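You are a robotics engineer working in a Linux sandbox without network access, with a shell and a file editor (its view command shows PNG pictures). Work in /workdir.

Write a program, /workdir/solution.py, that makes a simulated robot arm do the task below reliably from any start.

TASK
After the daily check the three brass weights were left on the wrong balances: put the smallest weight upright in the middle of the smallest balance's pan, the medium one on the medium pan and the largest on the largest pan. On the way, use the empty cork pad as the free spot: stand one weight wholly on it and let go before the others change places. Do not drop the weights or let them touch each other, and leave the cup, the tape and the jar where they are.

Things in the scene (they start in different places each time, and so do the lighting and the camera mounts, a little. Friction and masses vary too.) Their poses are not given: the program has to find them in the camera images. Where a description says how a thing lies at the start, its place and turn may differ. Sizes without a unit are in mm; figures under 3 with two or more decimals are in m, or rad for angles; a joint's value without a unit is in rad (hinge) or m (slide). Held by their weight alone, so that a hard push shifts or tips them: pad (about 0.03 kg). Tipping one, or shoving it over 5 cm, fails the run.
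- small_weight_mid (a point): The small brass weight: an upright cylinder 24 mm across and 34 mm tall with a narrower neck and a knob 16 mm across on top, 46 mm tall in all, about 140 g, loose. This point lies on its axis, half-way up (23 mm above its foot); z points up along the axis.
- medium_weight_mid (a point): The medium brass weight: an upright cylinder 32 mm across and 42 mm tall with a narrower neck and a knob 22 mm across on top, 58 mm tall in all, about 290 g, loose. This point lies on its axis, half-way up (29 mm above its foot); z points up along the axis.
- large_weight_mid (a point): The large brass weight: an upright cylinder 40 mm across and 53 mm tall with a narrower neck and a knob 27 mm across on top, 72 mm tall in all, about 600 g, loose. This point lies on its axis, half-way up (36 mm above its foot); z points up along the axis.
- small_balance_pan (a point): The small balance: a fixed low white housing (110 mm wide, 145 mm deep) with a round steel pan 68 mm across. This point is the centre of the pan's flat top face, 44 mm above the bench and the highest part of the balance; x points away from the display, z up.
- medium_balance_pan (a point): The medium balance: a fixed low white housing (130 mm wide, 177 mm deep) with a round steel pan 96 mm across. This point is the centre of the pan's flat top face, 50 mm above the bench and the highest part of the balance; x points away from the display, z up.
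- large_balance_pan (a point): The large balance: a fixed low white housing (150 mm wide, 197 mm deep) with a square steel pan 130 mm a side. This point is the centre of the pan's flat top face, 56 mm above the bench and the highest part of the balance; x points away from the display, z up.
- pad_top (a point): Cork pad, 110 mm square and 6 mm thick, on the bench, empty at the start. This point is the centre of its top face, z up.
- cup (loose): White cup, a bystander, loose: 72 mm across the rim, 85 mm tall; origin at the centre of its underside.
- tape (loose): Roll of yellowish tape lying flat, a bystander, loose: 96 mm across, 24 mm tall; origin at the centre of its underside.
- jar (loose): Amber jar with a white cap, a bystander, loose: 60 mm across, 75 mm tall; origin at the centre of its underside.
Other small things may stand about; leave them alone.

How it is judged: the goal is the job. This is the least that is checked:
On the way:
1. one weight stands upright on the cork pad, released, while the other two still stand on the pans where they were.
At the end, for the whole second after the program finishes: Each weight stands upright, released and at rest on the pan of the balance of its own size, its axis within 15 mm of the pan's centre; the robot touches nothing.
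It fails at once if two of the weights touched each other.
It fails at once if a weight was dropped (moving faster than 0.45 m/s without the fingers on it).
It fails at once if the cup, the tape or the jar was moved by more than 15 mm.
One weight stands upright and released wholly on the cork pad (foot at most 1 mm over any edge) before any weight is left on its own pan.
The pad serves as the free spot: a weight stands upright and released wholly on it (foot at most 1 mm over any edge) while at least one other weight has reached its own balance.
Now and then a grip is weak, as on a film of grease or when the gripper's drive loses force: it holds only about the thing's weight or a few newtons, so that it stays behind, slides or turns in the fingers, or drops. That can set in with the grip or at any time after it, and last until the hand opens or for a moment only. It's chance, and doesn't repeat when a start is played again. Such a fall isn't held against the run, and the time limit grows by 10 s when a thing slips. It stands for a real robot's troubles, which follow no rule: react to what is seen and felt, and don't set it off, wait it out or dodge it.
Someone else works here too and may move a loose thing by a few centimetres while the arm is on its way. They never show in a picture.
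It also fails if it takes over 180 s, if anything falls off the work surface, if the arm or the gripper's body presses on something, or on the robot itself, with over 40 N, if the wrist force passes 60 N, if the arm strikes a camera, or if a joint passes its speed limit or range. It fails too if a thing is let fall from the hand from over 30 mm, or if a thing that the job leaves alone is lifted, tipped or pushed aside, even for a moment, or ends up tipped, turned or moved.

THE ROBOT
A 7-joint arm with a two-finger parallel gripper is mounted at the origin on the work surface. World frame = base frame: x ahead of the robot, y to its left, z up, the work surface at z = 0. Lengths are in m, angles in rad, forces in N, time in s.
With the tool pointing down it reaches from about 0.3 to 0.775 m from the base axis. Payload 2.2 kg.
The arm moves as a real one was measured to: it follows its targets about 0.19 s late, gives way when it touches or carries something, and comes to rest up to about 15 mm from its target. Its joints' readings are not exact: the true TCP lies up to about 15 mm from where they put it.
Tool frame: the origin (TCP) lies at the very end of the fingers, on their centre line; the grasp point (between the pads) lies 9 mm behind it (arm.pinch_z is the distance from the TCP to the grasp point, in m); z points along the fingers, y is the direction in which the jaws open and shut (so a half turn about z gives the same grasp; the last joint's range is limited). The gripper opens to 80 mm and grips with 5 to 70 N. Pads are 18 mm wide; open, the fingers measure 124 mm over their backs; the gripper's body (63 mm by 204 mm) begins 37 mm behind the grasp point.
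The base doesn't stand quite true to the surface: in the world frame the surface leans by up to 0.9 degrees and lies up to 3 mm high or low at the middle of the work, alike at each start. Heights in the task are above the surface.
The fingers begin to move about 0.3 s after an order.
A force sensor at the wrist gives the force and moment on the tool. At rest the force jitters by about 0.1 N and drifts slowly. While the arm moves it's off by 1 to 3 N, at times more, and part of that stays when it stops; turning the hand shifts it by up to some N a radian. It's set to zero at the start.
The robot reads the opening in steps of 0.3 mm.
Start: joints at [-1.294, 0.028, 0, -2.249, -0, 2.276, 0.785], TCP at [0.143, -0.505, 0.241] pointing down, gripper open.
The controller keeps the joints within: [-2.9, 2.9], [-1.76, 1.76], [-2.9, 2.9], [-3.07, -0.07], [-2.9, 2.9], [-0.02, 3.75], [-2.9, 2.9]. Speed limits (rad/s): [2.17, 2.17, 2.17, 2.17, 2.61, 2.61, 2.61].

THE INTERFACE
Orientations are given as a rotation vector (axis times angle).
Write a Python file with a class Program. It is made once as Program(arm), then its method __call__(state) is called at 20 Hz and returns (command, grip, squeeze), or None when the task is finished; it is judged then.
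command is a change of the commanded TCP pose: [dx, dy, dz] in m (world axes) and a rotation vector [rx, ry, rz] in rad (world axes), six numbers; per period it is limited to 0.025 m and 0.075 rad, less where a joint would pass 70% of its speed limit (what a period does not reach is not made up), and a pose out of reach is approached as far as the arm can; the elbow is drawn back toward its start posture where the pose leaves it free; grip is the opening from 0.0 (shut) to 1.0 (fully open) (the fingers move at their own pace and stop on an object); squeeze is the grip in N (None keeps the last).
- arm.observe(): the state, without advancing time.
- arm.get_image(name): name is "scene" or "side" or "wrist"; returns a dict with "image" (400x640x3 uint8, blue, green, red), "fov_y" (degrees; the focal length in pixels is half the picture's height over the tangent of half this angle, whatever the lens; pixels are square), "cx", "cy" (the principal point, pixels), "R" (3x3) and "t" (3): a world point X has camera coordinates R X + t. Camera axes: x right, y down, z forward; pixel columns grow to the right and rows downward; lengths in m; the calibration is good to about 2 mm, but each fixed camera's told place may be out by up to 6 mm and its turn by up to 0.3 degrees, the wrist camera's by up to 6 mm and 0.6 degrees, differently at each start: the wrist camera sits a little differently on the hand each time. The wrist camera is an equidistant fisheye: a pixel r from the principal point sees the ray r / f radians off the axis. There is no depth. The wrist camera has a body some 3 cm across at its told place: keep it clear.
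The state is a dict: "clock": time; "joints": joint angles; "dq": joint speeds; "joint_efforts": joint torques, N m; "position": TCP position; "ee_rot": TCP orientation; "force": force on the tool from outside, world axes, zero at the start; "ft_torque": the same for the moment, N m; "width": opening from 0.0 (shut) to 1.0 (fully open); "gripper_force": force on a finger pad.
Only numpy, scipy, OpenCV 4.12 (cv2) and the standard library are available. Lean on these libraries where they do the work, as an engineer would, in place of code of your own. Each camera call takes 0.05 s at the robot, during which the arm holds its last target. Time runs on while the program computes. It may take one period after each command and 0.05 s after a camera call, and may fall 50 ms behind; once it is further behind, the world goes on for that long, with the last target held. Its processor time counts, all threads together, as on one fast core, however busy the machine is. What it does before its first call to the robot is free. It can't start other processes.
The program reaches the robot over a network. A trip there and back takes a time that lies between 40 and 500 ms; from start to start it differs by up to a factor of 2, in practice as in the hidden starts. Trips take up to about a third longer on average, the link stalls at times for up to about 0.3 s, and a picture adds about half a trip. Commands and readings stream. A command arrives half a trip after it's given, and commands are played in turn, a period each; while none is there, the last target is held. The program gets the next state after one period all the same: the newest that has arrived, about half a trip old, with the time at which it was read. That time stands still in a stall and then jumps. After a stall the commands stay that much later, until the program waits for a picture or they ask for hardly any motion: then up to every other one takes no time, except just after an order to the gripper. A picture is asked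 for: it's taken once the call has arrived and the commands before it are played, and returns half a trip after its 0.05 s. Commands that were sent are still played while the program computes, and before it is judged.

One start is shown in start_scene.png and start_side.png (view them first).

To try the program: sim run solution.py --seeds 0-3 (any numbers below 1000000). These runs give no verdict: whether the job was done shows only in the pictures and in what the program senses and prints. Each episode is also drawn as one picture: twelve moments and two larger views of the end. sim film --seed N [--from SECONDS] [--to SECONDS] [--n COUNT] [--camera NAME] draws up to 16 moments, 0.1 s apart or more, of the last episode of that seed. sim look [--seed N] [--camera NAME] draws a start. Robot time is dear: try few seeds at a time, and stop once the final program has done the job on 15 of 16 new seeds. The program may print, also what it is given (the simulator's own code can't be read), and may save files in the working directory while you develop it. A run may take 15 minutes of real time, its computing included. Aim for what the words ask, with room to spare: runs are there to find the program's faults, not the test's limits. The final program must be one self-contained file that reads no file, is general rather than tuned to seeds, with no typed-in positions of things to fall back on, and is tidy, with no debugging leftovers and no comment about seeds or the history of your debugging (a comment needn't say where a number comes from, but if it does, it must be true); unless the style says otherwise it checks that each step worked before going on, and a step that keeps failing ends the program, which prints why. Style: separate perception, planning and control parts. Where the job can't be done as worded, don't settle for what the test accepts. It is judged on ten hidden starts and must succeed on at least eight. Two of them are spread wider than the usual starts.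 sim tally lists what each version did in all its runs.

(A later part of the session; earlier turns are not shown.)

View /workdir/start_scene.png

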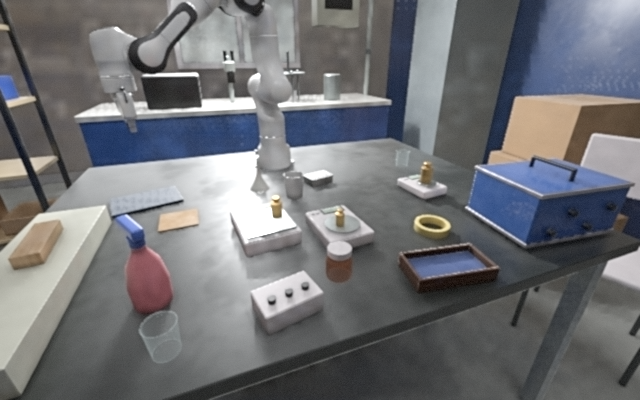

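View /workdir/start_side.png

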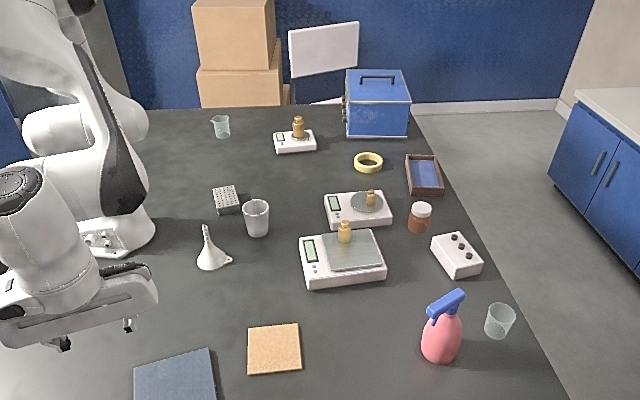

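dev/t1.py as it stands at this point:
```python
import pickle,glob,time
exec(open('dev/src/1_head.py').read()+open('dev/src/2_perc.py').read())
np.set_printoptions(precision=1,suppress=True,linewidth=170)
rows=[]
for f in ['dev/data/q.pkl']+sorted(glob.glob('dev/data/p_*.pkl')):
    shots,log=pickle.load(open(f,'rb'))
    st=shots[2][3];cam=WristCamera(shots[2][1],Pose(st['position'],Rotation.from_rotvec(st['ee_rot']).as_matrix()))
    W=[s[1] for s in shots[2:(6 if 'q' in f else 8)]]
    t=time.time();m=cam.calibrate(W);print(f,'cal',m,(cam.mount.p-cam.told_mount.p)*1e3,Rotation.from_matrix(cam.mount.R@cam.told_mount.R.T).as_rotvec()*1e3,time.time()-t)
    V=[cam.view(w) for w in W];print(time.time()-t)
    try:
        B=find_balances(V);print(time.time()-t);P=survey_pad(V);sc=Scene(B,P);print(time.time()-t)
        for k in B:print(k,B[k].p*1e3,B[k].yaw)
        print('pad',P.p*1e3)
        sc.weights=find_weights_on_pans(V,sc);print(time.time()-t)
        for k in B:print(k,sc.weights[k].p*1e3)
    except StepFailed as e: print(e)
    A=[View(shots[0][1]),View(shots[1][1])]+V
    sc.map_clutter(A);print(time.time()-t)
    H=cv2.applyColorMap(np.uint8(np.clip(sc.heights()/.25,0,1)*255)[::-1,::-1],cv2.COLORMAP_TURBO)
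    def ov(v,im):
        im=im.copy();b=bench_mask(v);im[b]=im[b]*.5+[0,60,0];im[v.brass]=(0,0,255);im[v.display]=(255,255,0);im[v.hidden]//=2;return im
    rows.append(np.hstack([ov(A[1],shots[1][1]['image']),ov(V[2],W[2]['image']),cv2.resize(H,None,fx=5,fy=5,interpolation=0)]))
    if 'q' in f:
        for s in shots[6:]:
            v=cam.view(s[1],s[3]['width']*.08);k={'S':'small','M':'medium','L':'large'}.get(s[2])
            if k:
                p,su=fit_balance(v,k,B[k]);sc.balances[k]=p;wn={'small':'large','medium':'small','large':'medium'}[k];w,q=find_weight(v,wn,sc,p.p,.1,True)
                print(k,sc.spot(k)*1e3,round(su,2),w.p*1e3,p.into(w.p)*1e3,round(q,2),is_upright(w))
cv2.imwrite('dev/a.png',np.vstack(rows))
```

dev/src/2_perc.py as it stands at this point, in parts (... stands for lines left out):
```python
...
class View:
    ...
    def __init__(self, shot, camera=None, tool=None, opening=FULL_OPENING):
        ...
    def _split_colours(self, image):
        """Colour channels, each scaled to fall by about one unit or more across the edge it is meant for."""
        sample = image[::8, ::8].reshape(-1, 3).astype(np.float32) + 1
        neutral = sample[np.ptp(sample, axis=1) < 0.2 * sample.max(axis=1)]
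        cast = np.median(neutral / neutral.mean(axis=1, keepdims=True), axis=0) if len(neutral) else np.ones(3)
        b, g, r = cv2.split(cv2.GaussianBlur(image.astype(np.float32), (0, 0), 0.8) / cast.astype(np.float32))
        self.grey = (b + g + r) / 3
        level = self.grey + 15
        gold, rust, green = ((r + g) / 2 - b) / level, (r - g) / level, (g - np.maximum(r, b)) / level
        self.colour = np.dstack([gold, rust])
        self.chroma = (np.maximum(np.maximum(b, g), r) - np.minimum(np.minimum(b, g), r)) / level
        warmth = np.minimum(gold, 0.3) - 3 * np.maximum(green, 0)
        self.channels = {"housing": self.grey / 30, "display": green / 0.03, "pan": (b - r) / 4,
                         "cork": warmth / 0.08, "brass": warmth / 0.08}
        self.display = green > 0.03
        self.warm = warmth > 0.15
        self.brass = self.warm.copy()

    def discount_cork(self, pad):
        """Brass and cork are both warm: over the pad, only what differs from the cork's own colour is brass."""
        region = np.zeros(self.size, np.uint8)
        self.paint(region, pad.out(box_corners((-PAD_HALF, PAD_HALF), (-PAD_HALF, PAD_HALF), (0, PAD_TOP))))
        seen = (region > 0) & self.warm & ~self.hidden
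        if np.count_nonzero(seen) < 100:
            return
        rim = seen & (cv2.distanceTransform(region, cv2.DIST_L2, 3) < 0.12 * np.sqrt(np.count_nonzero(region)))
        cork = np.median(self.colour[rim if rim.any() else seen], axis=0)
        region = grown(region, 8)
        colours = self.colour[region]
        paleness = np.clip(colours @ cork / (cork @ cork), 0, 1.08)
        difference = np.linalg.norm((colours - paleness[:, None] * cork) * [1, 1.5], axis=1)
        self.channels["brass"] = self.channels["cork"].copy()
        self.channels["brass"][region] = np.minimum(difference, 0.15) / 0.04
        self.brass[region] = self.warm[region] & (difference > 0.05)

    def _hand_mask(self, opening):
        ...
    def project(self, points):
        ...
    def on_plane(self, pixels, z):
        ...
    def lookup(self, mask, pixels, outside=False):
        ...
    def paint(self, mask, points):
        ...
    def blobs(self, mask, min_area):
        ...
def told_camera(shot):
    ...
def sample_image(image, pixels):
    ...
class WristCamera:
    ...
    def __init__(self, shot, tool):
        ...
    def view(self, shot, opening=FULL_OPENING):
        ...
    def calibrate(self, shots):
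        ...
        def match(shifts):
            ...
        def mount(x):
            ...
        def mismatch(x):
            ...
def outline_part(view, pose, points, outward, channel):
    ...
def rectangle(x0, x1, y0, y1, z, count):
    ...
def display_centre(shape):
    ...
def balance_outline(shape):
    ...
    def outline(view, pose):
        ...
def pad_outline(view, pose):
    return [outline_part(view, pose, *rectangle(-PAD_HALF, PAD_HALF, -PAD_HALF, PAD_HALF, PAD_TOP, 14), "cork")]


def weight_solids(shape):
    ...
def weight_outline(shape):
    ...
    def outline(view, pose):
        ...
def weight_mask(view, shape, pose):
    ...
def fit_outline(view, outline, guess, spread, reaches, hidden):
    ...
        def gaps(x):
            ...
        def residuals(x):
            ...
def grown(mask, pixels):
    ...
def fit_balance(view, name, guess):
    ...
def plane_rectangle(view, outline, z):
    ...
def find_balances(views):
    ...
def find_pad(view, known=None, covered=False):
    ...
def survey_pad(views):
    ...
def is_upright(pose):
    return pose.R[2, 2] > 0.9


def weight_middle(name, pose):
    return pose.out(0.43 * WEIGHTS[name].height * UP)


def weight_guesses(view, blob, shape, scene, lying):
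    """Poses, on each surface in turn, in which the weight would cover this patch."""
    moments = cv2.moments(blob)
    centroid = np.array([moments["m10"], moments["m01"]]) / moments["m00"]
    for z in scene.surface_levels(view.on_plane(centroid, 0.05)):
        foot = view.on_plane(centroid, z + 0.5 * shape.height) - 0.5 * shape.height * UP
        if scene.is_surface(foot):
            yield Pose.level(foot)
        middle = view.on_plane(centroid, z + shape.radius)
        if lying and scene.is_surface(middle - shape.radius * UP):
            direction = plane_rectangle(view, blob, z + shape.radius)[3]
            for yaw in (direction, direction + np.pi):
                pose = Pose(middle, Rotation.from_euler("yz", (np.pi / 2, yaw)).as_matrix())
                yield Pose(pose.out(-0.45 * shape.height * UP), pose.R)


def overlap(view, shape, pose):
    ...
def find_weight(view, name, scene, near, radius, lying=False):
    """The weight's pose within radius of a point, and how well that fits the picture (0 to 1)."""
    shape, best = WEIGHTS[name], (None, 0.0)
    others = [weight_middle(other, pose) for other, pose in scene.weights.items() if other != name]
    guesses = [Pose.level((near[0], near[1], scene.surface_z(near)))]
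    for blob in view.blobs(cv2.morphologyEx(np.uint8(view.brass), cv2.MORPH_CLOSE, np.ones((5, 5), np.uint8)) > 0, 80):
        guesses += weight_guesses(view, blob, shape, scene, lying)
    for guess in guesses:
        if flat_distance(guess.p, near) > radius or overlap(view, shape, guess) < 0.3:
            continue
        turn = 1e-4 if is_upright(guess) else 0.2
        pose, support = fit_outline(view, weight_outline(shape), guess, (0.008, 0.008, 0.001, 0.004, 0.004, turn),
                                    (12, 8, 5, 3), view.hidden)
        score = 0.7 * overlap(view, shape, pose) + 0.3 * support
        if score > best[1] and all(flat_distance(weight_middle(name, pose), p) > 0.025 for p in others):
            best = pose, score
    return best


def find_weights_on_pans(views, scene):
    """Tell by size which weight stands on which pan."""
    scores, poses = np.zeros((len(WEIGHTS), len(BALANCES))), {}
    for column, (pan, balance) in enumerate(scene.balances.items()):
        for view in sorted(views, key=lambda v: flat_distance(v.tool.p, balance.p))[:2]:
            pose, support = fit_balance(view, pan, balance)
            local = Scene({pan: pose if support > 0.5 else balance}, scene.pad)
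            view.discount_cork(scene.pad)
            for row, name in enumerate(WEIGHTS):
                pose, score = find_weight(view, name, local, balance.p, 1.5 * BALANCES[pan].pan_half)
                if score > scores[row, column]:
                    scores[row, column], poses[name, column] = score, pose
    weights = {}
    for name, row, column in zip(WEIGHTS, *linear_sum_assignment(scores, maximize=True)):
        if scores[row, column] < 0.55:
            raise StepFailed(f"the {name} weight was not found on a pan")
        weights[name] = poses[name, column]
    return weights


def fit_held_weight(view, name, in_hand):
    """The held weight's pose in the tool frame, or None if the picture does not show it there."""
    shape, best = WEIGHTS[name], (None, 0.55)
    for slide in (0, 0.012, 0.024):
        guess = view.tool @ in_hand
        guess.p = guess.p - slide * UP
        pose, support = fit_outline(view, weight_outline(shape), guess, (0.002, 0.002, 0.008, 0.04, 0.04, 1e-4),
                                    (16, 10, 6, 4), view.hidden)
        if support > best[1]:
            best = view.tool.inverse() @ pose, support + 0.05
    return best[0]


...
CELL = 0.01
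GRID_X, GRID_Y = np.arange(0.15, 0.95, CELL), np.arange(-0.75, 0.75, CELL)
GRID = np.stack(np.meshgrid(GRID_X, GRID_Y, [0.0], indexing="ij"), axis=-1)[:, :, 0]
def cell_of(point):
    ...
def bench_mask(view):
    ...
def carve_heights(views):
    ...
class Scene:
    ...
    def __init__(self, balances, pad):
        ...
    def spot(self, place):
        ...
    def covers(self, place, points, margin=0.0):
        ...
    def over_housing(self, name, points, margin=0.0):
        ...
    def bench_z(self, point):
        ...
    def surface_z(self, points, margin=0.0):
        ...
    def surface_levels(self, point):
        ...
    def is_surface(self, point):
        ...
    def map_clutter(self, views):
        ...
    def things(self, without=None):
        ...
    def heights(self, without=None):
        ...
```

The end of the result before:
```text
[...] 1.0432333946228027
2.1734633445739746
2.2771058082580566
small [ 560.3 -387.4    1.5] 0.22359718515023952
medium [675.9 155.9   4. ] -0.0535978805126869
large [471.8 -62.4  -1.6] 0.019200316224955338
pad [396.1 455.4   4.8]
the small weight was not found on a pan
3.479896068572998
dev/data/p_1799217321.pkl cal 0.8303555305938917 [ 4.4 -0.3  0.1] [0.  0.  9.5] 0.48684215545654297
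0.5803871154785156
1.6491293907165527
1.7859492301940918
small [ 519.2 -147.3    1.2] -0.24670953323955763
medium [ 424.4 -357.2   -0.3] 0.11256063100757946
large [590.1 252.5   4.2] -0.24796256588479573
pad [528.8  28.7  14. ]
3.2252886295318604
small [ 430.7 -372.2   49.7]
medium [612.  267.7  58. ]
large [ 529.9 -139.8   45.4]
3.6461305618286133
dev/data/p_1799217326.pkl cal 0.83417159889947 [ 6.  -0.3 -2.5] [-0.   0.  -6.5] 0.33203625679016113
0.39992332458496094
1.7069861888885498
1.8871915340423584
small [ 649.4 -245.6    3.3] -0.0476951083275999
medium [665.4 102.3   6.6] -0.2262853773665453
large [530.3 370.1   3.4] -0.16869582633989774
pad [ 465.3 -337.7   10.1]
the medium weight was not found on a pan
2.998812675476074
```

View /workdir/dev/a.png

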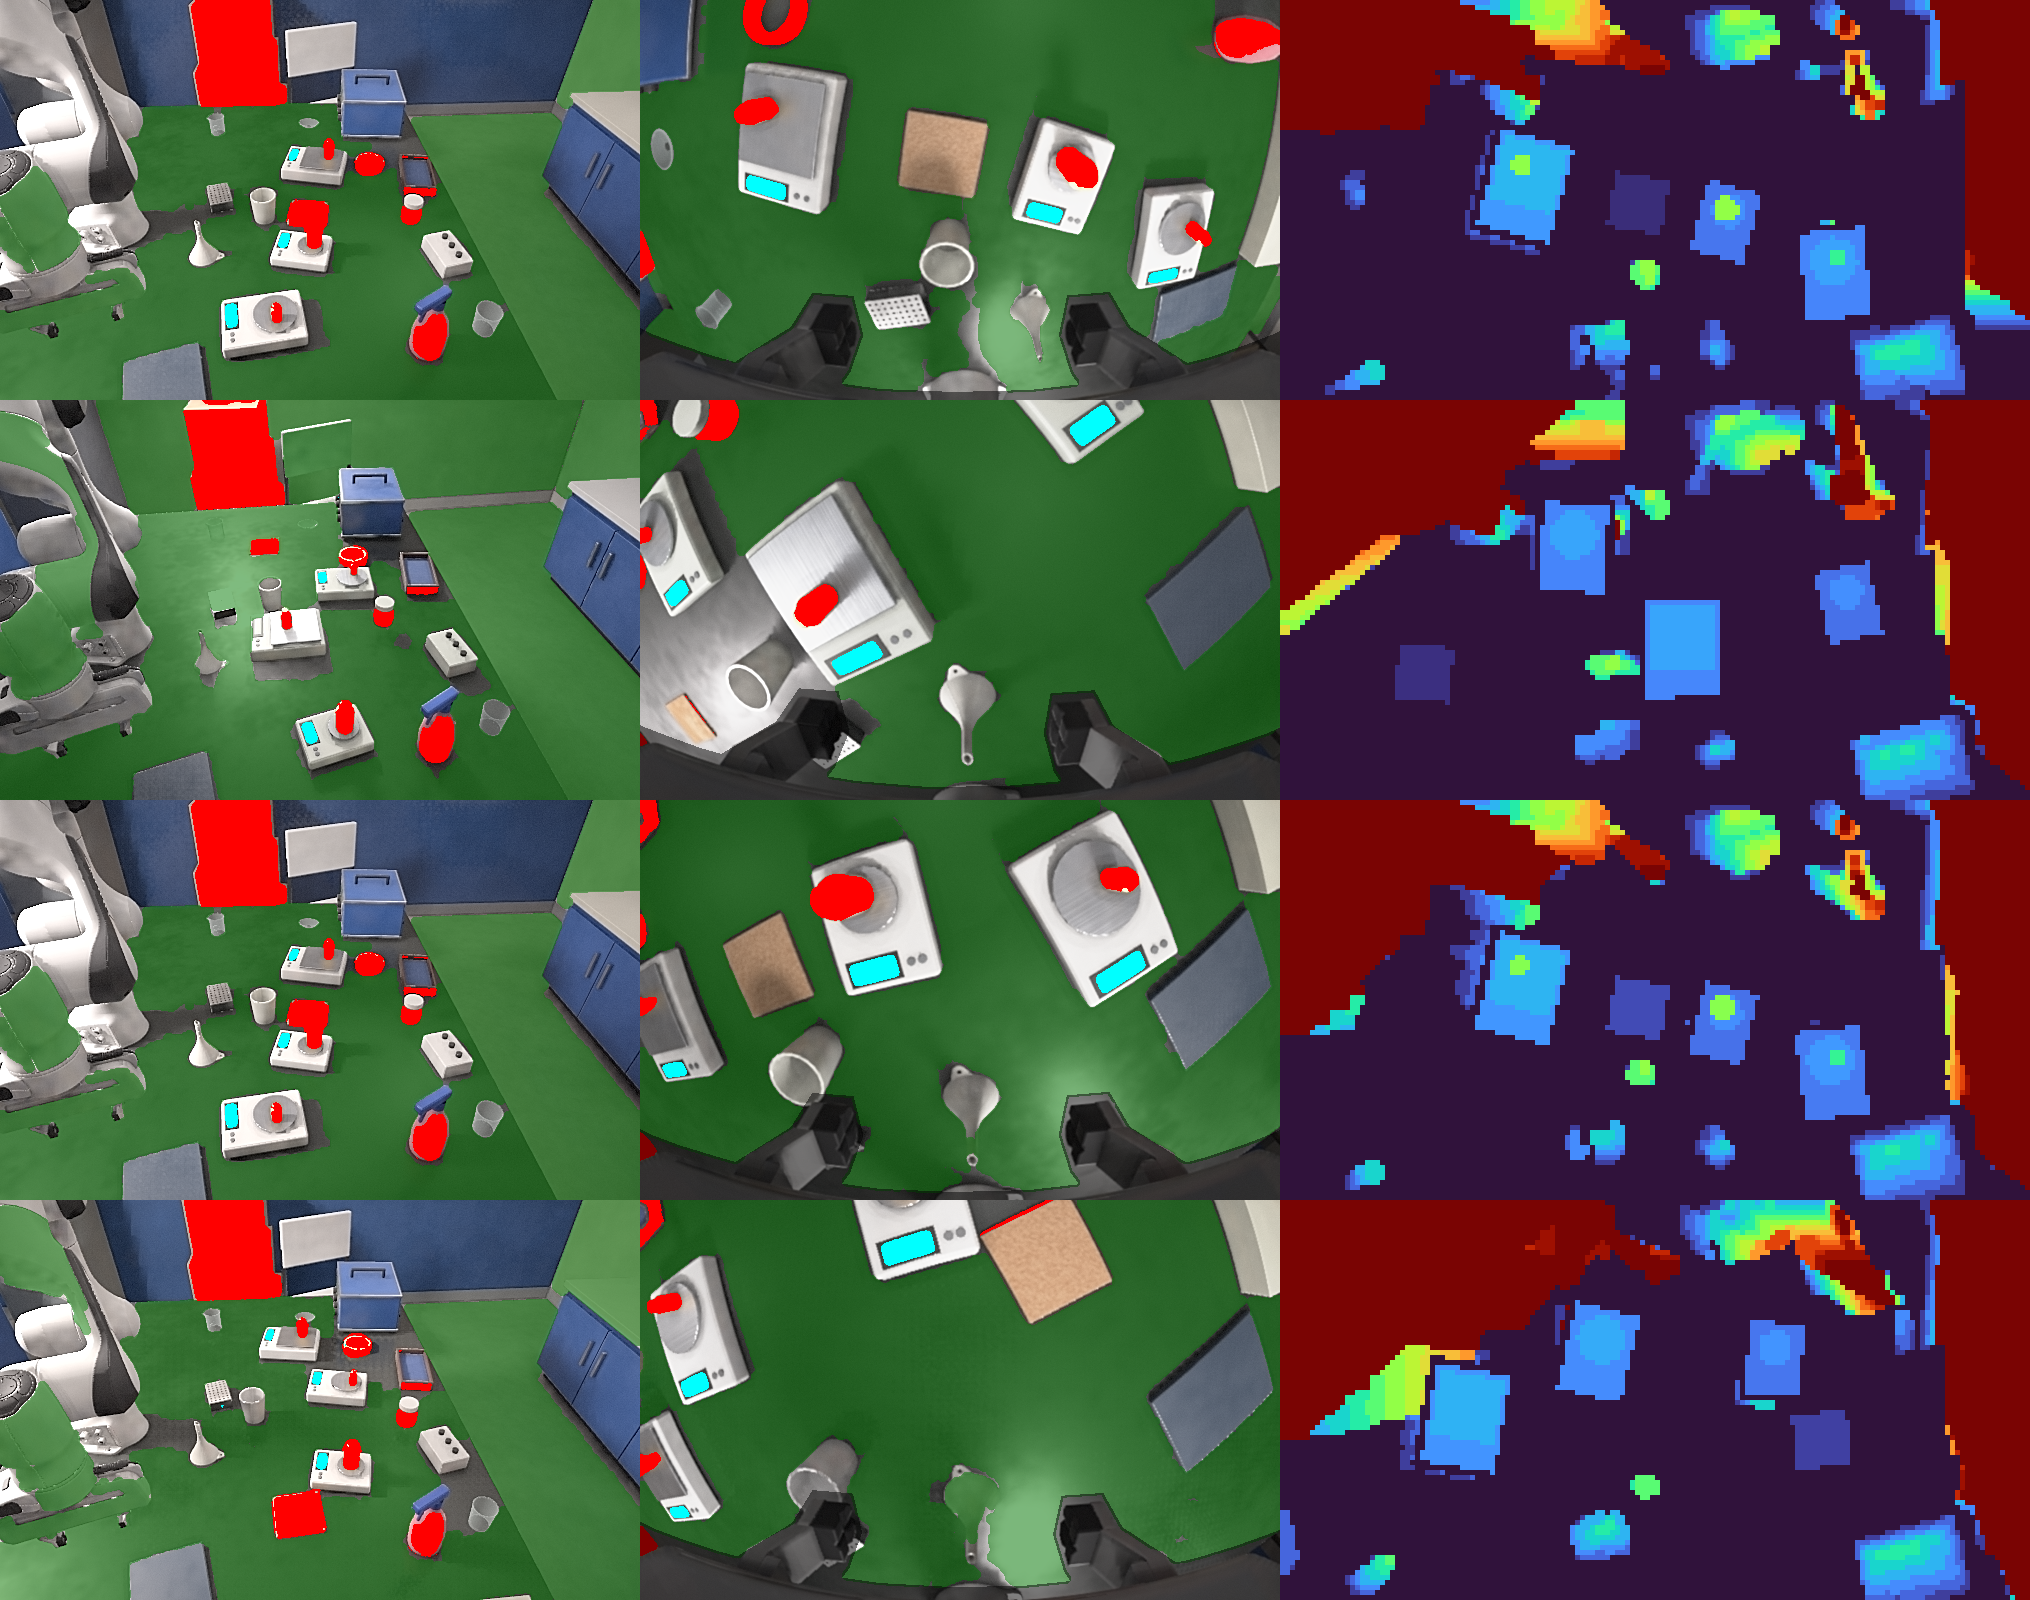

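```bash
cd /workdir; python3 - <<'E'
s=open('dev/src/2_perc.py').read()
s=s.replace('"cork": warmth / 0.08, "brass": warmth / 0.08}','"cork": (r - b) / 20, "brass": warmth / 0.08}')
s=s.replace('''        self.channels["brass"] = self.channels["cork"].copy()\n''','')
s=s.replace('''    return [outline_part(view, pose, *rectangle(-PAD_HALF, PAD_HALF, -PAD_HALF, PAD_HALF, PAD_TOP, 14), "cork")]''','''    points, outward = rectangle(-PAD_HALF, PAD_HALF, -PAD_HALF, PAD_HALF, PAD_TOP, 14)
    points[((pose.into(view.camera.p) - points) * outward).sum(axis=1) > 0, 2] = 0
    return [outline_part(view, pose, points, outward, "cork")]''')
s=s.replace('''    guesses = [Pose.level((near[0], near[1], scene.surface_z(near)))]
''','''    guesses = [standing_guess(view, shape, near)]
''')
s=s.replace('''def weight_guesses(''','''def standing_guess(view, shape, near):
    """The upright pose closest to a point in which the weight would be all brass; copes with merged patches."""
    steps = np.linspace(-0.048, 0.048, 25)
    shifts = box_corners(steps, steps, (0,))
    skin = np.vstack(weight_solids(shape))[::4] * [0.85, 0.85, 1]
    filled = view.lookup(view.brass | view.hidden, view.project(near + shifts[:, None] + skin)).mean(axis=1)
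    return Pose.level(near + shifts[np.argmax(filled - 3 * np.linalg.norm(shifts, axis=1))])


def weight_guesses(''')
s=s.replace("find_weight(view, name, local, balance.p, 1.5","find_weight(view, name, local, local.spot(pan), 1.5")
open('dev/src/2_perc.py','w').write(s)
E
cat > dev/src/3_plan.py <<'E'
# ======================================================================================================
# Planning
# ======================================================================================================

FOOT_CLEARANCE = 0.030
HAND_CLEARANCE = 0.020
REACH = (0.32, 0.76)
# The hand's yaw, counted from the direction in which the arm points, that keeps the last joint in range.
YAW_RANGE = (-1.8, 3.3)

# Tool poses (x, y, z, yaw, pitch) from which the wrist camera sees all of the bench within reach.
SURVEY_POSES = [(0.46, -0.40, 0.36, -0.2, 0.2), (0.53, -0.14, 0.36, 0.0, 0.2),
                (0.53, 0.14, 0.36, 0.0, 0.2), (0.46, 0.40, 0.36, 0.2, 0.2)]


def heading(point):
    return np.arctan2(point[1], point[0])


def opening_for(name):
    return 2 * WEIGHTS[name].radius + 0.036


def stands_on(scene, name, place, tolerance):
    pose = scene.weights[name]
    return is_upright(pose) and flat_distance(pose.p, scene.spot(place)) < tolerance


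def is_free(scene, place, name):
    """Whether no weight but this one is on or right next to the place."""
    return not any(scene.covers(place, weight_middle(other, pose), 0.015)
                   for other, pose in scene.weights.items() if other != name)


def next_move(scene, pad_used, tolerance):
    """The next weight and where it goes, or None when all are home.

    The largest weight takes the pad: it is gripped highest, which keeps the hand clear of the bench.
    """
    misplaced = [name for name in reversed(WEIGHTS) if not stands_on(scene, name, name, tolerance)]
    if not misplaced:
        return None
    if pad_used:
        # Weights that are on no pan block nothing; the one on the pad can always wait.
        for name in sorted(misplaced, key=lambda n: bool(scene.covers("pad", scene.weights[n].p))):
            if is_free(scene, name, name):
                return name, name
    for name in misplaced:
        if is_free(scene, "pad", name) and not (pad_used and scene.covers("pad", scene.weights[name].p)):
            return name, "pad"
    raise StepFailed("neither a pan nor the pad is free")


def hand_parts(opening):
    """Boxes round the downward hand: x range, half width in y, height of the underside above the TCP."""
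    return [((-0.011, 0.011), opening / 2 + 0.015, 0.0), ((-0.013, 0.013), opening / 2 + 0.026, 0.020),
            ((-0.032, 0.032), 0.102, BODY_BEHIND_TCP), ((0.030, 0.095), 0.022, 0.074)]


def distance_to_part(offsets, yaw, part):
    (x0, x1), half_y, _ = part
    local = Pose.level((0, 0, 0), yaw).into(offsets)
    return np.hypot(np.maximum(np.abs(local[..., 0] - (x0 + x1) / 2) - (x1 - x0) / 2, 0),
                    np.maximum(np.abs(local[..., 1]) - half_y, 0))


def side_clearance(heights, tcp, yaw, opening):
    """The level distance from the hand at this pose to the nearest thing that reaches up to it."""
    clearance = 0.1
    for part in hand_parts(opening):
        tall = GRID[heights > tcp[2] + part[2] - 0.006]
        clearance = distance_to_part(tall - tcp, yaw, part).min(initial=clearance)
    return clearance


def choose_yaw(heights, stops, opening, current):
    """One yaw for the hand at all these TCP positions: well clear of things, and with little turning."""
    headings = [heading(stop) for stop in stops]

    def cost(yaw):
        tight = sum(max(0, 1 - side_clearance(heights, stop, yaw, opening) / 0.06) ** 2 for stop in stops)
        return 4 * tight + 0.1 * abs(yaw - current) + 0.1 * abs(yaw - np.mean(headings))
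    return min(np.arange(max(headings) + YAW_RANGE[0], min(headings) + YAW_RANGE[1], 0.15), key=cost)


def lowest_safe_z(heights, parts, yaws, margin):
    """Map of the lowest TCP height at which these parts, at any of the yaws, pass over everything."""
    steps = np.arange(-15, 16) * CELL
    offsets = box_corners(steps, steps, (0,)).reshape(len(steps), len(steps), 3)
    safe = np.zeros(heights.shape)
    for part in parts:
        footprint = np.any([distance_to_part(offsets, yaw, part) <= margin for yaw in yaws], axis=0)
        safe = np.maximum(safe, cv2.dilate(heights, np.uint8(footprint)) - part[2] + HAND_CLEARANCE)
    return safe


def transit_height(scene, start, goal, yaws):
    """The TCP height at which the empty hand can go straight from start to goal while it turns."""
    safe = lowest_safe_z(scene.heights(), hand_parts(FULL_OPENING), np.linspace(*yaws, 9), 0.02)
    return safe[cell_of(np.linspace(start, goal, 80))].max() + 0.005


def plan_carry(scene, name, start, goal, yaw, hang):
    """A low, level path for the hand with a weight whose foot is hang below the TCP.

    It stays wide of the other weights and the bystanders, so that a weight that slips would not hit them.
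    """
    radius = WEIGHTS[name].radius
    load = ((-radius, radius), radius, HAND_CLEARANCE - FOOT_CLEARANCE - hang)
    safe = lowest_safe_z(scene.heights(name), hand_parts(2 * radius) + [load], [yaw], 0.02)
    ends = max(safe[cell_of(start)], safe[cell_of(goal)])
    gap = ndimage.distance_transform_edt(scene.things(name) < 0.015) * CELL
    reach = np.hypot(GRID[..., 0], GRID[..., 1])
    cost = (1 + 40 * np.maximum(safe - ends, 0) + 12 * np.maximum(1 - gap / 0.11, 0) ** 2
            + 50 * ((reach < REACH[0]) | (reach > REACH[1]))).ravel()
    cells = np.arange(cost.size).reshape(safe.shape)
    links = [(cells[1:], cells[:-1], 1), (cells[:, 1:], cells[:, :-1], 1),
             (cells[1:, 1:], cells[:-1, :-1], 2 ** 0.5), (cells[1:, :-1], cells[:-1, 1:], 2 ** 0.5)]
    a, b = (np.concatenate([link[i].ravel() for link in links]) for i in (0, 1))
    lengths = np.concatenate([np.full(link[0].size, link[2]) for link in links])
    graph = sparse.csr_matrix((lengths * (cost[a] + cost[b]), (a, b)), shape=(cost.size,) * 2)
    _, toward_goal = dijkstra(graph, directed=False, indices=cells[cell_of(goal)], return_predecessors=True)
    route = [cells[cell_of(start)]]
    while toward_goal[route[-1]] >= 0:
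        route.append(toward_goal[route[-1]])
    path = np.vstack([start, GRID.reshape(-1, 3)[route[1:-1]], goal])
    padded = np.pad(path, ((15, 15), (0, 0)), mode="reflect", reflect_type="odd")
    path = ndimage.gaussian_filter1d(padded, 3.5, axis=0)[15:-15]
    path[:, 2] = safe[cell_of(path)].max()
    return path


E
cat > dev/src/4_ctrl.py <<'E'
# ======================================================================================================
# Control
# ======================================================================================================

PERIOD = 0.05
SQUEEZE = 45.0
Pace = namedtuple("Pace", "speed acceleration")
TRAVEL, CARRY, NEAR = Pace(0.40, 0.9), Pace(0.20, 0.45), Pace(0.08, 0.3)
TURN = Pace(0.9, 2.0)


def tool_pose(target):
    """The pose for (x, y, z, yaw, pitch): fingers down, swung by pitch toward the camera's side."""
    return Pose(np.array(target[:3]), Rotation.from_euler("xyz", (np.pi, -target[4], target[3])).as_matrix())


def pose_step(start, end):
    return np.r_[end.p - start.p, Rotation.from_matrix(end.R @ start.R.T).as_rotvec()]


class Hand:
    """Moves the tool and the fingers. The methods that take time are generators of commands.

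    The arm sags and sticks short of its targets, so a slow integral trim is added to what is commanded.
    """

    def __init__(self, arm):
        self.arm = arm
        self.state = arm.observe()
        self.sent = self.pose
        self.target = np.r_[self.sent.p, self.sent.yaw, 0.0]
        self.trim = np.zeros(6)
        self.trimming = True
        self.opening = FULL_OPENING
        self.watch = None
        self._targets = deque(maxlen=30)
        self._forces = deque([np.zeros(3)], maxlen=6)
        self._trips = deque([0.2], maxlen=7)

    @property
    def pose(self):
        return Pose(np.array(self.state["position"]), Rotation.from_rotvec(self.state["ee_rot"]).as_matrix())

    @property
    def width(self):
        return self.state["width"] * FULL_OPENING

    @property
    def clock(self):
        return self.state["clock"]

    @property
    def delay(self):
        """Time from giving a command to reading its effect."""
        return 0.3 + float(np.median(self._trips))

    def force(self, samples=6):
        return np.mean(list(self._forces)[-samples:], axis=0)

    def picture(self, camera):
        before = self.arm.observe()["clock"]
        shot = self.arm.get_image(camera)
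        self.state = self.arm.observe()
        self._trips.append(max(self.clock - before - PERIOD, 0) / 1.5)
        return shot

    def tick(self):
        wanted = tool_pose(self.target)
        self._targets.append(wanted)
        commanded = wanted.nudged(self.trim)
        step = pose_step(self.sent, commanded)
        step /= max(1, np.linalg.norm(step[:3]) / 0.024, np.linalg.norm(step[3:]) / 0.07)
        self.sent = self.sent.nudged(step)
        clock = self.clock
        self.state = yield step.tolist(), self.opening / FULL_OPENING, SQUEEZE
        if self.clock > clock:
            self._forces.append(np.array(self.state["force"]))
            if self.trimming:
                self._update_trim()
        if self.watch:
            self.watch()

    def _update_trim(self):
        """Integrate only the error that the delay cannot explain: what lies outside the recent targets."""
        recent = list(self._targets)[-int(self.delay / PERIOD) - 2:]
        pose = self.pose
        errors = np.array([pose_step(pose, recent[i]) for i in (0, len(recent) // 2, -1)])
        error = np.clip(0, errors.min(axis=0), errors.max(axis=0))
        limit = np.repeat((0.025, 0.12), 3)
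        self.trim = np.clip(self.trim + 0.6 * PERIOD / self.delay * np.clip(error, -limit / 3, limit / 3), -limit, limit)

    def wait(self, seconds, until=None):
        """Hold the target. Returns whether the condition came true."""
        for _ in range(int(np.ceil(seconds / PERIOD))):
            yield from self.tick()
            if until and until():
                return True
        return False

    def settle(self, tolerance, patience=1.2):
        """Wait until the TCP is at its target and nearly still."""
        seen = deque(maxlen=3)

        def there():
            if not seen or self.clock > seen[-1][0]:
                seen.append((self.clock, self.pose.p))
            return (len(seen) == 3 and np.linalg.norm(seen[-1][1] - self.target[:3]) < tolerance
                    and np.linalg.norm(seen[-1][1] - seen[0][1]) < 0.6 * tolerance)
        return (yield from self.wait(self.delay + patience, there))

    def follow(self, waypoints, pace, until=None):
        """Go through the waypoints with a smooth speed profile. Returns whether the condition stopped it."""
        path = np.vstack([self.target, waypoints])
        steps = np.diff(path, axis=0)
        times = np.maximum(np.linalg.norm(steps[:, :3], axis=1) / pace.speed,
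                           np.linalg.norm(steps[:, 3:], axis=1) / TURN.speed)
        along = np.r_[0, np.cumsum(times + 1e-9)]
        ramp = max(pace.speed / pace.acceleration, 0.3)
        ramp = min(ramp, np.sqrt(along[-1] * ramp))
        speeds = np.convolve(np.ones(int(max(along[-1], ramp) / PERIOD) + 1), np.hanning(int(1.3 * ramp / PERIOD) + 3)[1:-1])
        for reached in np.cumsum(speeds) / speeds.sum() * along[-1]:
            self.target = np.array([np.interp(reached, along, column) for column in path.T])
            yield from self.tick()
            if until and until():
                return True
        return False

    def move(self, position, pace, yaw=None, pitch=None, until=None):
        goal = np.r_[position, self.target[3] if yaw is None else yaw, self.target[4] if pitch is None else pitch]
        return (yield from self.follow([goal], pace, until))

    def move_z(self, z, pace, until=None):
        return (yield from self.move((*self.target[:2], z), pace, until=until))

    def travel(self, goal, height, pace):
        """Go up to at least this height, across, and down to the goal, rounding the corners from above."""
        corners = [self.target.copy(), self.target.copy(), np.array(goal, float), np.array(goal, float)]
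        for end, corner in ((0, 1), (3, 2)):
            corners[corner][2] = max(corners[end][2], height + 0.008)
        lengths = np.linalg.norm(np.diff(corners, axis=0) * [1, 1, 1, 0.3, 0.3], axis=1)
        path = np.vstack([np.linspace(a, b, int(length / 0.005) + 1, endpoint=False)
                          for a, b, length in zip(corners, corners[1:], lengths)] + [corners[-1]])
        padded = np.pad(path, ((12, 12), (0, 0)), mode="reflect", reflect_type="odd")
        yield from self.follow(ndimage.gaussian_filter1d(padded, 3, axis=0)[12:-12], pace)

    def pushed(self, newtons):
        """A condition: the force on the tool has changed by this much from what it is now."""
        start = self.force()
        return lambda: np.linalg.norm(self.force(2) - start) > newtons

    def give_way(self):
        """Stop pressing down: take the height that the tool has as its target."""
        self.target[2], self.trim[2] = self.pose.p[2], 0.0
        self._targets.clear()

    def open(self, opening):
        self.opening = opening
        if not (yield from self.wait(self.delay + 2.0, lambda: self.width > opening - 0.004)):
            raise StepFailed("the fingers did not open")

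    def close(self):
        """Shut the fingers until they have stopped. Returns the width between them."""
        self.opening, start, widths = 0.0, self.width, deque(maxlen=4)

        def stopped():
            if not widths or self.clock > widths[-1][0]:
                widths.append((self.clock, self.width))
            return len(widths) == 4 and self.width < start - 0.004 and widths[0][1] - self.width < 0.0005
        yield from self.wait(self.delay + 2.5, stopped)
        return self.width


E
cat > dev/src/5_job.py <<'E'
# ======================================================================================================
# The job
# ======================================================================================================

TIME_LIMIT = 180.0
TRIES = 4
GOOD_FIT = 0.62


class GripLost(StepFailed):
    """The fingers are no longer on the weight's cylinder."""


class Job:
    def __init__(self, arm):
        self.hand = Hand(arm)
        self.camera = None
        self.scene = None
        self.pad_used = False

    def report(self, message):
        print(f"[{self.hand.clock:5.1f} s] {message}")

    def run(self):
        try:
            yield from self.survey()
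            yield from self.sort_weights()
            self.report("done: each weight stands in the middle of its own pan")
        except StepFailed as failure:
            self.report(f"giving up: {failure}")

    def sort_weights(self):
        failures, inspected = {}, False
        while True:
            # A weight that is a little off centre is set right only while there is time for it.
            time_left = TIME_LIMIT - self.hand.clock
            move = next_move(self.scene, self.pad_used, 0.008 if time_left > 45 else 0.013)
            if move is None:
                if inspected or time_left < 15:
                    return
                yield from self.inspect()
                inspected = True
                continue
            try:
                failures[move] = failures.get(move, 0) + 1
                if failures[move] > TRIES:
                    break
                yield from self.transfer(*move)
            except StepFailed as failure:
                self.report(f"{move[0]} weight: {failure}")
                yield from self.recover(move[0])
        raise StepFailed(f"the {move[0]} weight could not be put in place in {TRIES} tries")

    # ---- Looking ----

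    def look(self):
        return self.camera.view(self.hand.picture("wrist"), self.hand.width)

    def survey(self):
        """Photograph the bench from above; find the camera's mount, the things, and what is in the way."""
        hand = self.hand
        fixed = [View(hand.picture(name)) for name in ("scene", "side")]
        shots = [hand.picture("wrist")]
        self.camera = WristCamera(shots[0], hand.pose)
        poses = np.array(SURVEY_POSES)
        for attempt in range(2):
            for pose in poses:
                yield from hand.travel(pose, 0.28, TRAVEL)
                yield from hand.wait(0.3)
                shots.append(hand.picture("wrist"))
            try:
                if self.camera.calibrate(shots) < 0.5:
                    raise StepFailed("the fingertips were not found in the wrist pictures")
                views = [self.camera.view(shot) for shot in shots]
                self.scene = Scene(find_balances(views), survey_pad(views))
                self.scene.weights = find_weights_on_pans(views, self.scene)
                self.scene.map_clutter(fixed + views)
                return
            except StepFailed as failure:
                self.report(f"survey: {failure}")
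                poses = poses[::-1] + [0, 0, -0.05, 0.7, -0.1]
        raise StepFailed("the bench could not be surveyed")

    def update_places(self, view, point, covered):
        """Measure again the balances and the pad that are close to a point."""
        scene = self.scene
        for name, known in scene.balances.items():
            if scene.over_housing(name, point, 0.03):
                pose, support = fit_balance(view, name, known)
                if support > 0.55:
                    scene.balances[name] = pose
        if flat_distance(point, scene.pad.p) < 0.13:
            pose, support = find_pad(view, scene.pad, covered)
            if support > 0.6:
                scene.pad = pose
        view.discount_cork(scene.pad)

    def locate(self, name, radius, places=True):
        """Find the weight in a new picture, within radius of where it was. Returns whether it was found."""
        view, scene = self.look(), self.scene
        near = scene.weights[name].p.copy()
        if places:
            self.update_places(view, near, grown(weight_mask(view, WEIGHTS[name], scene.weights[name]), 8))
            near[2] = scene.surface_z(near)
        else:
            view.discount_cork(scene.pad)
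        pose, score = find_weight(view, name, scene, near, radius, lying=places)
        if score > GOOD_FIT:
            scene.weights[name] = pose
        return score > GOOD_FIT

    def inspect(self):
        """Look at all three weights once more, since someone may have moved one."""
        for name in sorted(WEIGHTS, key=lambda n: flat_distance(self.scene.spot(n), self.hand.target))[1:]:
            yield from self.go_to(self.scene.spot(name) + 0.13 * UP, np.clip(
                self.hand.target[3], *(heading(self.scene.spot(name)) + np.array(YAW_RANGE))))
            yield from self.hand.settle(0.006)
            if not self.locate(name, 0.1):
                yield from self.search(name)
            self.report(f"the {name} weight is {self.offset(name, name)} mm from its pan's centre")

    def offset(self, name, place):
        return round(1e3 * flat_distance(self.scene.weights[name].p, self.scene.spot(place)), 1)

    def search(self, name):
        """Find a weight that is not where it should be: first from above that place, then all over the bench."""
        hand, last = self.hand, self.scene.weights[name].p
        above = (*last[:2], 0.24, heading(last), 0.0)
        for pose in [above] + sorted(SURVEY_POSES, key=lambda p: flat_distance(p, last)):
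            yield from self.go_to(pose[:3], *pose[3:])
            yield from hand.settle(0.006)
            if self.locate(name, 0.25 if pose is above else 1.0):
                return
        raise StepFailed(f"the {name} weight is nowhere to be seen")

    # ---- Moving a weight ----

    def go_to(self, position, yaw, pitch=0.0):
        """Take the empty hand over everything to a pose."""
        hand = self.hand
        height = transit_height(self.scene, hand.target[:3], position, (hand.target[3], yaw))
        yield from hand.travel((*position, yaw, pitch), height, TRAVEL)

    def transfer(self, name, place):
        scene, hand, shape = self.scene, self.hand, WEIGHTS[name]
        if not is_upright(scene.weights[name]):
            yield from self.stand_up(name)
        stops = [foot + shape.grip_height * UP for foot in (scene.weights[name].p, scene.spot(place))]
        yaw = choose_yaw(scene.heights(name), stops, opening_for(name), hand.target[3])
        in_hand = yield from self.pick(name, yaw)
        in_hand = yield from self.carry(name, place, in_hand)
        yield from self.put_down(name, place, in_hand)
        yield from hand.move_z(scene.weights[name].p[2] + shape.height + 0.035, CARRY)
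        yield from hand.wait(0.25)
        if not self.locate(name, 0.06) or not is_upright(scene.weights[name]):
            raise StepFailed("it does not stand where it was put")
        if place == "pad":
            if not scene.covers("pad", scene.weights[name].p, -shape.radius - 0.005):
                raise StepFailed("it does not stand wholly on the pad")
            self.pad_used = True
        self.report(f"the {name} weight stands {self.offset(name, place)} mm from the centre of the "
                    + ("pad" if place == "pad" else f"{place} pan"))

    def pick(self, name, yaw):
        """Line up above the weight, go down round it and grip it. Returns its pose in the tool frame."""
        scene, hand, shape = self.scene, self.hand, WEIGHTS[name]
        hand.opening = opening_for(name)
        hover = (shape.height + 0.025) * UP
        yield from self.go_to(scene.weights[name].p + hover, yaw)
        for _ in range(TRIES):
            yield from hand.settle(0.004)
            if not self.locate(name, 0.09) or not is_upright(scene.weights[name]):
                raise StepFailed("it does not stand where it was seen")
            if flat_distance(scene.weights[name].p, hand.target) < 0.007:
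                break
            yield from hand.move(scene.weights[name].p + hover, CARRY)
        else:
            raise StepFailed("the hand could not be lined up above it")

        for _ in range(TRIES):
            touched = hand.pushed(5.0)
            if ((yield from hand.move(scene.weights[name].p + shape.grip_height * UP, NEAR, until=touched))
                    or not (yield from hand.settle(0.002)) and touched()):
                hand.give_way()
                raise StepFailed("the hand touched something on its way down")
            if not self.locate(name, 0.03, places=False):
                raise StepFailed("it is not between the fingers")
            error = hand.pose.into(scene.weights[name].p + shape.grip_height * UP)
            if np.any(np.abs(error) > (0.02, 0.012, 0.02)):
                raise StepFailed("it was moved while the hand came down")
            if np.all(np.abs(error) < (0.0028, 0.003, 0.004)):
                break

        hand.trimming = False
        width = yield from hand.close()
        if abs(width - 2 * shape.radius) > 0.003:
            raise StepFailed(f"the fingers closed to {1e3 * width:.0f} mm")
        in_hand = hand.pose.inverse() @ scene.weights[name]
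        in_hand.p[1] = 0
        return in_hand

    def watch_grip(self, name, in_hand):
        """From now on, stop as soon as the fingers close further or the hand meets something."""
        hand, width, bumped = self.hand, self.hand.width, self.hand.pushed(20.0)

        def watch():
            if hand.width < width - 0.003:
                hand.watch = None
                raise GripLost("it slipped out of the fingers")
            self.scene.weights[name] = hand.pose @ in_hand
            if bumped():
                hand.watch = None
                raise StepFailed("the hand met something")
        hand.watch = watch

    def carry(self, name, place, in_hand):
        """Lift the weight and take it over its place. Returns its pose in the tool frame as seen there."""
        scene, hand = self.scene, self.hand
        yaw = hand.target[3]
        path = plan_carry(scene, name, hand.target[:3], scene.spot(place), yaw, in_hand.p[2])
        self.watch_grip(name, in_hand)
        hand.trimming = True
        yield from hand.move_z(path[0, 2], NEAR)
        yield from hand.settle(0.012)
        yield from hand.follow(np.c_[path, np.tile((yaw, 0), (len(path), 1))], CARRY)
        return in_hand

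    def put_down(self, name, place, in_hand):
        """Centre the weight over its place, lower it until the place bears it, and let go."""
        scene, hand, shape = self.scene, self.hand, WEIGHTS[name]

        def tcp_for(clearance):
            return scene.spot(place) + clearance * UP - tool_pose(hand.target).R @ in_hand.p

        yield from hand.move(tcp_for(FOOT_CLEARANCE), NEAR)
        for _ in range(TRIES):
            yield from hand.settle(0.004)
            view = self.look()
            self.update_places(view, scene.spot(place), grown(weight_mask(view, shape, view.tool @ in_hand), 12))
            seen = fit_held_weight(view, name, in_hand)
            if flat_distance(tcp_for(0), hand.target) < 0.012:
                break
            yield from hand.move(tcp_for(FOOT_CLEARANCE), CARRY)

        load = hand.force()[2]

        def borne():
            return hand.force(2)[2] - load > 0.7 * 9.81 * shape.mass + 1.5

        landed = yield from hand.move(tcp_for(0.008), NEAR, until=borne)
        if not landed:
            yield from hand.settle(0.0025, 0.8)
            hand.trimming = False
            landed = borne() or (yield from hand.move(tcp_for(-0.028), Pace(0.02, 0.2), until=borne))
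        if not (landed or (yield from hand.wait(hand.delay, borne))):
            raise StepFailed("no surface was felt under it")
        hand.watch, hand.trimming = None, False
        hand.give_way()
        scene.weights[name] = Pose.level((*(hand.pose @ in_hand).p[:2], scene.spot(place)[2]))
        yield from hand.open(opening_for(name))
        hand.trimming = True

    # ---- Putting things right ----

    def recover(self, name):
        hand = self.hand
        hand.watch, hand.trimming = None, True
        yield from hand.wait(0.3)
        yield from hand.open(opening_for(name))
        yield from self.search(name)

    def stand_up(self, name):
        raise StepFailed("it lies on its side")
        yield


class Program:
    def __init__(self, arm):
        self.job = Job(arm)
        self.steps = None

    def __call__(self, state):
        try:
            if self.steps is None:
                self.job.hand.state = state
                self.steps = self.job.run()
                return next(self.steps)
            return self.steps.send(state)
        except StopIteration:
            return None
E
cat > dev/src/9_debug.py <<'E'

# ---------------- development hooks ----------------
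import pickle, os, time, traceback
np.set_printoptions(precision=1, suppress=True, linewidth=170)
_D = dict(log=[], shots=[], ev=[])
_J = [None]
def _ev(*a):
    _D['ev'].append('%6.2f ' % _J[0].hand.clock + ' '.join(str(x) for x in a))
_pic = Hand.picture
def _picture(self, c):
    s = _pic(self, c); _D['shots'].append(dict(cam=c, shot=s, state=self.state, draw=[])); return s
Hand.picture = _picture
def _wrap(name, post):
    f = globals()[name]
    def g(*a, **k):
        r = f(*a, **k); post(r, *a, **k); return r
    globals()[name] = g
def _draw(view, outline, pose, col):
    if pose is not None and _J[0].scene is not None and _J[0].scene.weights:
        _D['shots'][-1]['draw'].append((np.vstack([view.project(pose.out(p)) for p, _, _ in outline(view, pose) if len(p)]), col))
def _on(): return _J[0].scene is not None and _J[0].scene.weights
def _fw(r, view, name, *a, **k):
    if _on():
        _draw(view, weight_outline(WEIGHTS[name]), r[0], (0, 0, 255))
        _D['shots'][-1]['args'] = pickle.dumps(dict(name=name, near=a[1], radius=a[2], lying=k.get('lying'), bal={n: (p.p, p.R) for n, p in a[0].balances.items()}, pad=(a[0].pad.p, a[0].pad.R)))
        _ev('#%d weight' % (len(_D['shots']) - 1), name, r[0] and r[0].p * 1e3, round(r[1], 2), r[0] and is_upright(r[0]), 'tool', r[0] and view.tool.into(r[0].p) * 1e3)
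def _fb(r, view, name, g):
    if _on(): _draw(view, balance_outline(BALANCES[name]), r[0], (255, 0, 0)); _ev('   bal', name, r[0].p * 1e3, round(r[1], 2))
def _fp(r, view, *a):
    if _on(): _draw(view, pad_outline, r[0], (255, 0, 0)); _ev('   pad', r[0] and r[0].p * 1e3, round(r[1], 2))
def _fh(r, view, name, ih):
    _draw(view, weight_outline(WEIGHTS[name]), r and view.tool @ r, (0, 255, 0)); _ev('#%d held' % (len(_D['shots']) - 1), ih.p * 1e3, r and r.p * 1e3, r and r.R[:, 2] * 57)
_wrap('find_weight', _fw); _wrap('fit_balance', _fb); _wrap('find_pad', _fp); _wrap('fit_held_weight', _fh)
_wrap('choose_yaw', lambda r, h, stops, o, c: _ev('yaw', round(r, 2), [round(side_clearance(h, s, r, o), 3) for s in stops]))
_wrap('plan_carry', lambda r, sc, name, *a: (_ev('carry z', round(r[0, 2], 3), len(r)), _D.setdefault('paths', []).append((r, sc.heights(name)))))
_wrap('transit_height', lambda r, *a: _ev('transit', round(r, 3)))
_rep = Job.report
Job.report = lambda s, m: (_ev('***', m), _rep(s, m))
_P = Program
class Program(_P):
    def __call__(self, state):
        _J[0] = j = self.job
        try:
            c = _P.__call__(self, state)
        except Exception:
            print(traceback.format_exc()); c = None
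        _D['log'].append((state, j.hand.target.copy(), j.hand.trim.copy(), j.hand.opening))
        if c is None or len(_D['log']) % 400 == 0:
            _D['mount'] = (j.camera.mount.p, j.camera.mount.R, j.camera.told_mount.p, j.camera.told_mount.R)
            tag = '%04d' % (abs(_D['shots'][0]['shot']['t'][0] * 1e6) % 10000)
            pickle.dump(_D, open('/workdir/dev/data/r_%s.pkl' % tag, 'wb'))
            if c is None: print('tag', tag, 'delay %.2f' % j.hand.delay, 'mount', (j.camera.mount.p - j.camera.told_mount.p) * 1e3)
        return c
E
cat > dev/build.sh <<'E'
cd /workdir; cat dev/src/[1-5]_*.py > solution.py; cat solution.py dev/src/9_debug.py > dev/dbg.py
E
cat > dev/show.py <<'E'
import pickle,sys,cv2,numpy as np
D=pickle.load(open('/workdir/dev/data/r_%s.pkl'%sys.argv[1],'rb'))
if len(sys.argv)==2 or sys.argv[2]=='all': print('\n'.join(D['ev']))
idx=[int(a) for a in sys.argv[2:] if a!='all'] or range(3,len(D['shots']))
ims=[]
for i in idx:
    s=D['shots'][i];im=s['shot']['image'].copy()
    for P,c in s['draw']:
        for p in P: cv2.circle(im,tuple(np.round(p).astype(int)),1,c,-1)
    if len(idx)>9: im=im[:,130:510].copy()
    cv2.putText(im,'%d %.1f'%(i,s['state']['clock']),(5,20),0,.6,(0,255,255),2);ims.append(im)
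n=5 if len(idx)>9 else 3
while len(ims)%n: ims.append(ims[0]*0)
cv2.imwrite('/workdir/dev/a.png',np.vstack([np.hstack(ims[i:i+n]) for i in range(0,len(ims),n)]))
E
sh dev/build.sh; python3 dev/t1.py | grep -E "pad|True"; sim run dev/dbg.py --seeds 1
```

```text
pad [527.7  24.1   2.4]
large [592.3 250.3  60.5] 0.94 [614.1 265.   60.4] [17.4 19.6 55.9] 0.93 True
large [590.6 252.7  60.8] 0.91 [613.3 267.3  61. ] [18.4 19.8 56. ] 0.96 True
large [590.  251.1  60.9] 0.85 [614.2 264.8  60.3] [20.2 19.2 55.5] 0.94 True
large [591.1 250.6  61.3] 0.93 [645.5 260.    5.5] [49.7 22.9 -0.3] 0.62 True
small [ 520.3 -146.3   45.5] 0.82 [ 529.9 -140.4   45.2] [ 7.9  8.1 43.7] 0.95 True
small [ 520.5 -144.2   44.9] 0.83 [ 529.8 -138.1   44.9] [ 7.6  8.1 44. ] 0.94 True
small [ 520.5 -146.6   44.7] 0.71 [ 530.8 -140.2   44.2] [ 8.4  8.7 43.5] 0.94 True
small [ 522.1 -147.2   44.2] 0.86 [ 533.6 -140.    44.5] [ 9.5  9.6 44.5] 0.96 True
medium [ 424.2 -357.6   50.3] 0.96 [ 428.3 -373.6   50.1] [  2.2 -16.3  49.8] 0.87 True
medium [ 426.  -356.    49.8] 0.9 [ 429.3 -372.    49.3] [  1.4 -16.3  49.5] 0.89 True
medium [ 426.1 -357.3   50.4] 0.88 [ 430.  -373.1   50.2] [  2.  -16.2  49.8] 0.89 True
medium [ 427.1 -358.4   50. ] 0.89 [ 432.4 -374.2   49.6] [  3.5 -16.3  49.6] 0.92 True
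pad [398.  457.7   3.7]
pad [528.3  29.6   3.8]
pad [ 477.8 -337.5    5.2]
seed 1: ran (96.67 s, 4.47 s of it while the program computed)
  peaks (forces smoothed over 0.04 s; joint_speed as a share of its limit): {'wrist_N': 7.35, 'joint_speed': 0.58}
  printed:
    [ 31.9 s] the large weight stands 2.7 mm from the centre of the pad
    [ 49.4 s] the small weight stands 2.1 mm from the centre of the small pan
    [ 64.9 s] the medium weight stands 2.3 mm from the centre of the medium pan
    [ 69.8 s] large weight: it is not between the fingers
    [ 90.3 s] the large weight stands 3.6 mm from the centre of the large pan
    [ 92.5 s] the medium weight is 4.5 mm from its pan's centre
    [ 95.2 s] the small weight is 3.3 mm from its pan's centre
    [ 95.2 s] done: each weight stands in the middle of its own pan
    tag 0920 delay 0.38 mount [ 3.6  5.6 -0.9]
seed 1 drawn, picture: /workdir/pics/film_5_1.png
1 run
```

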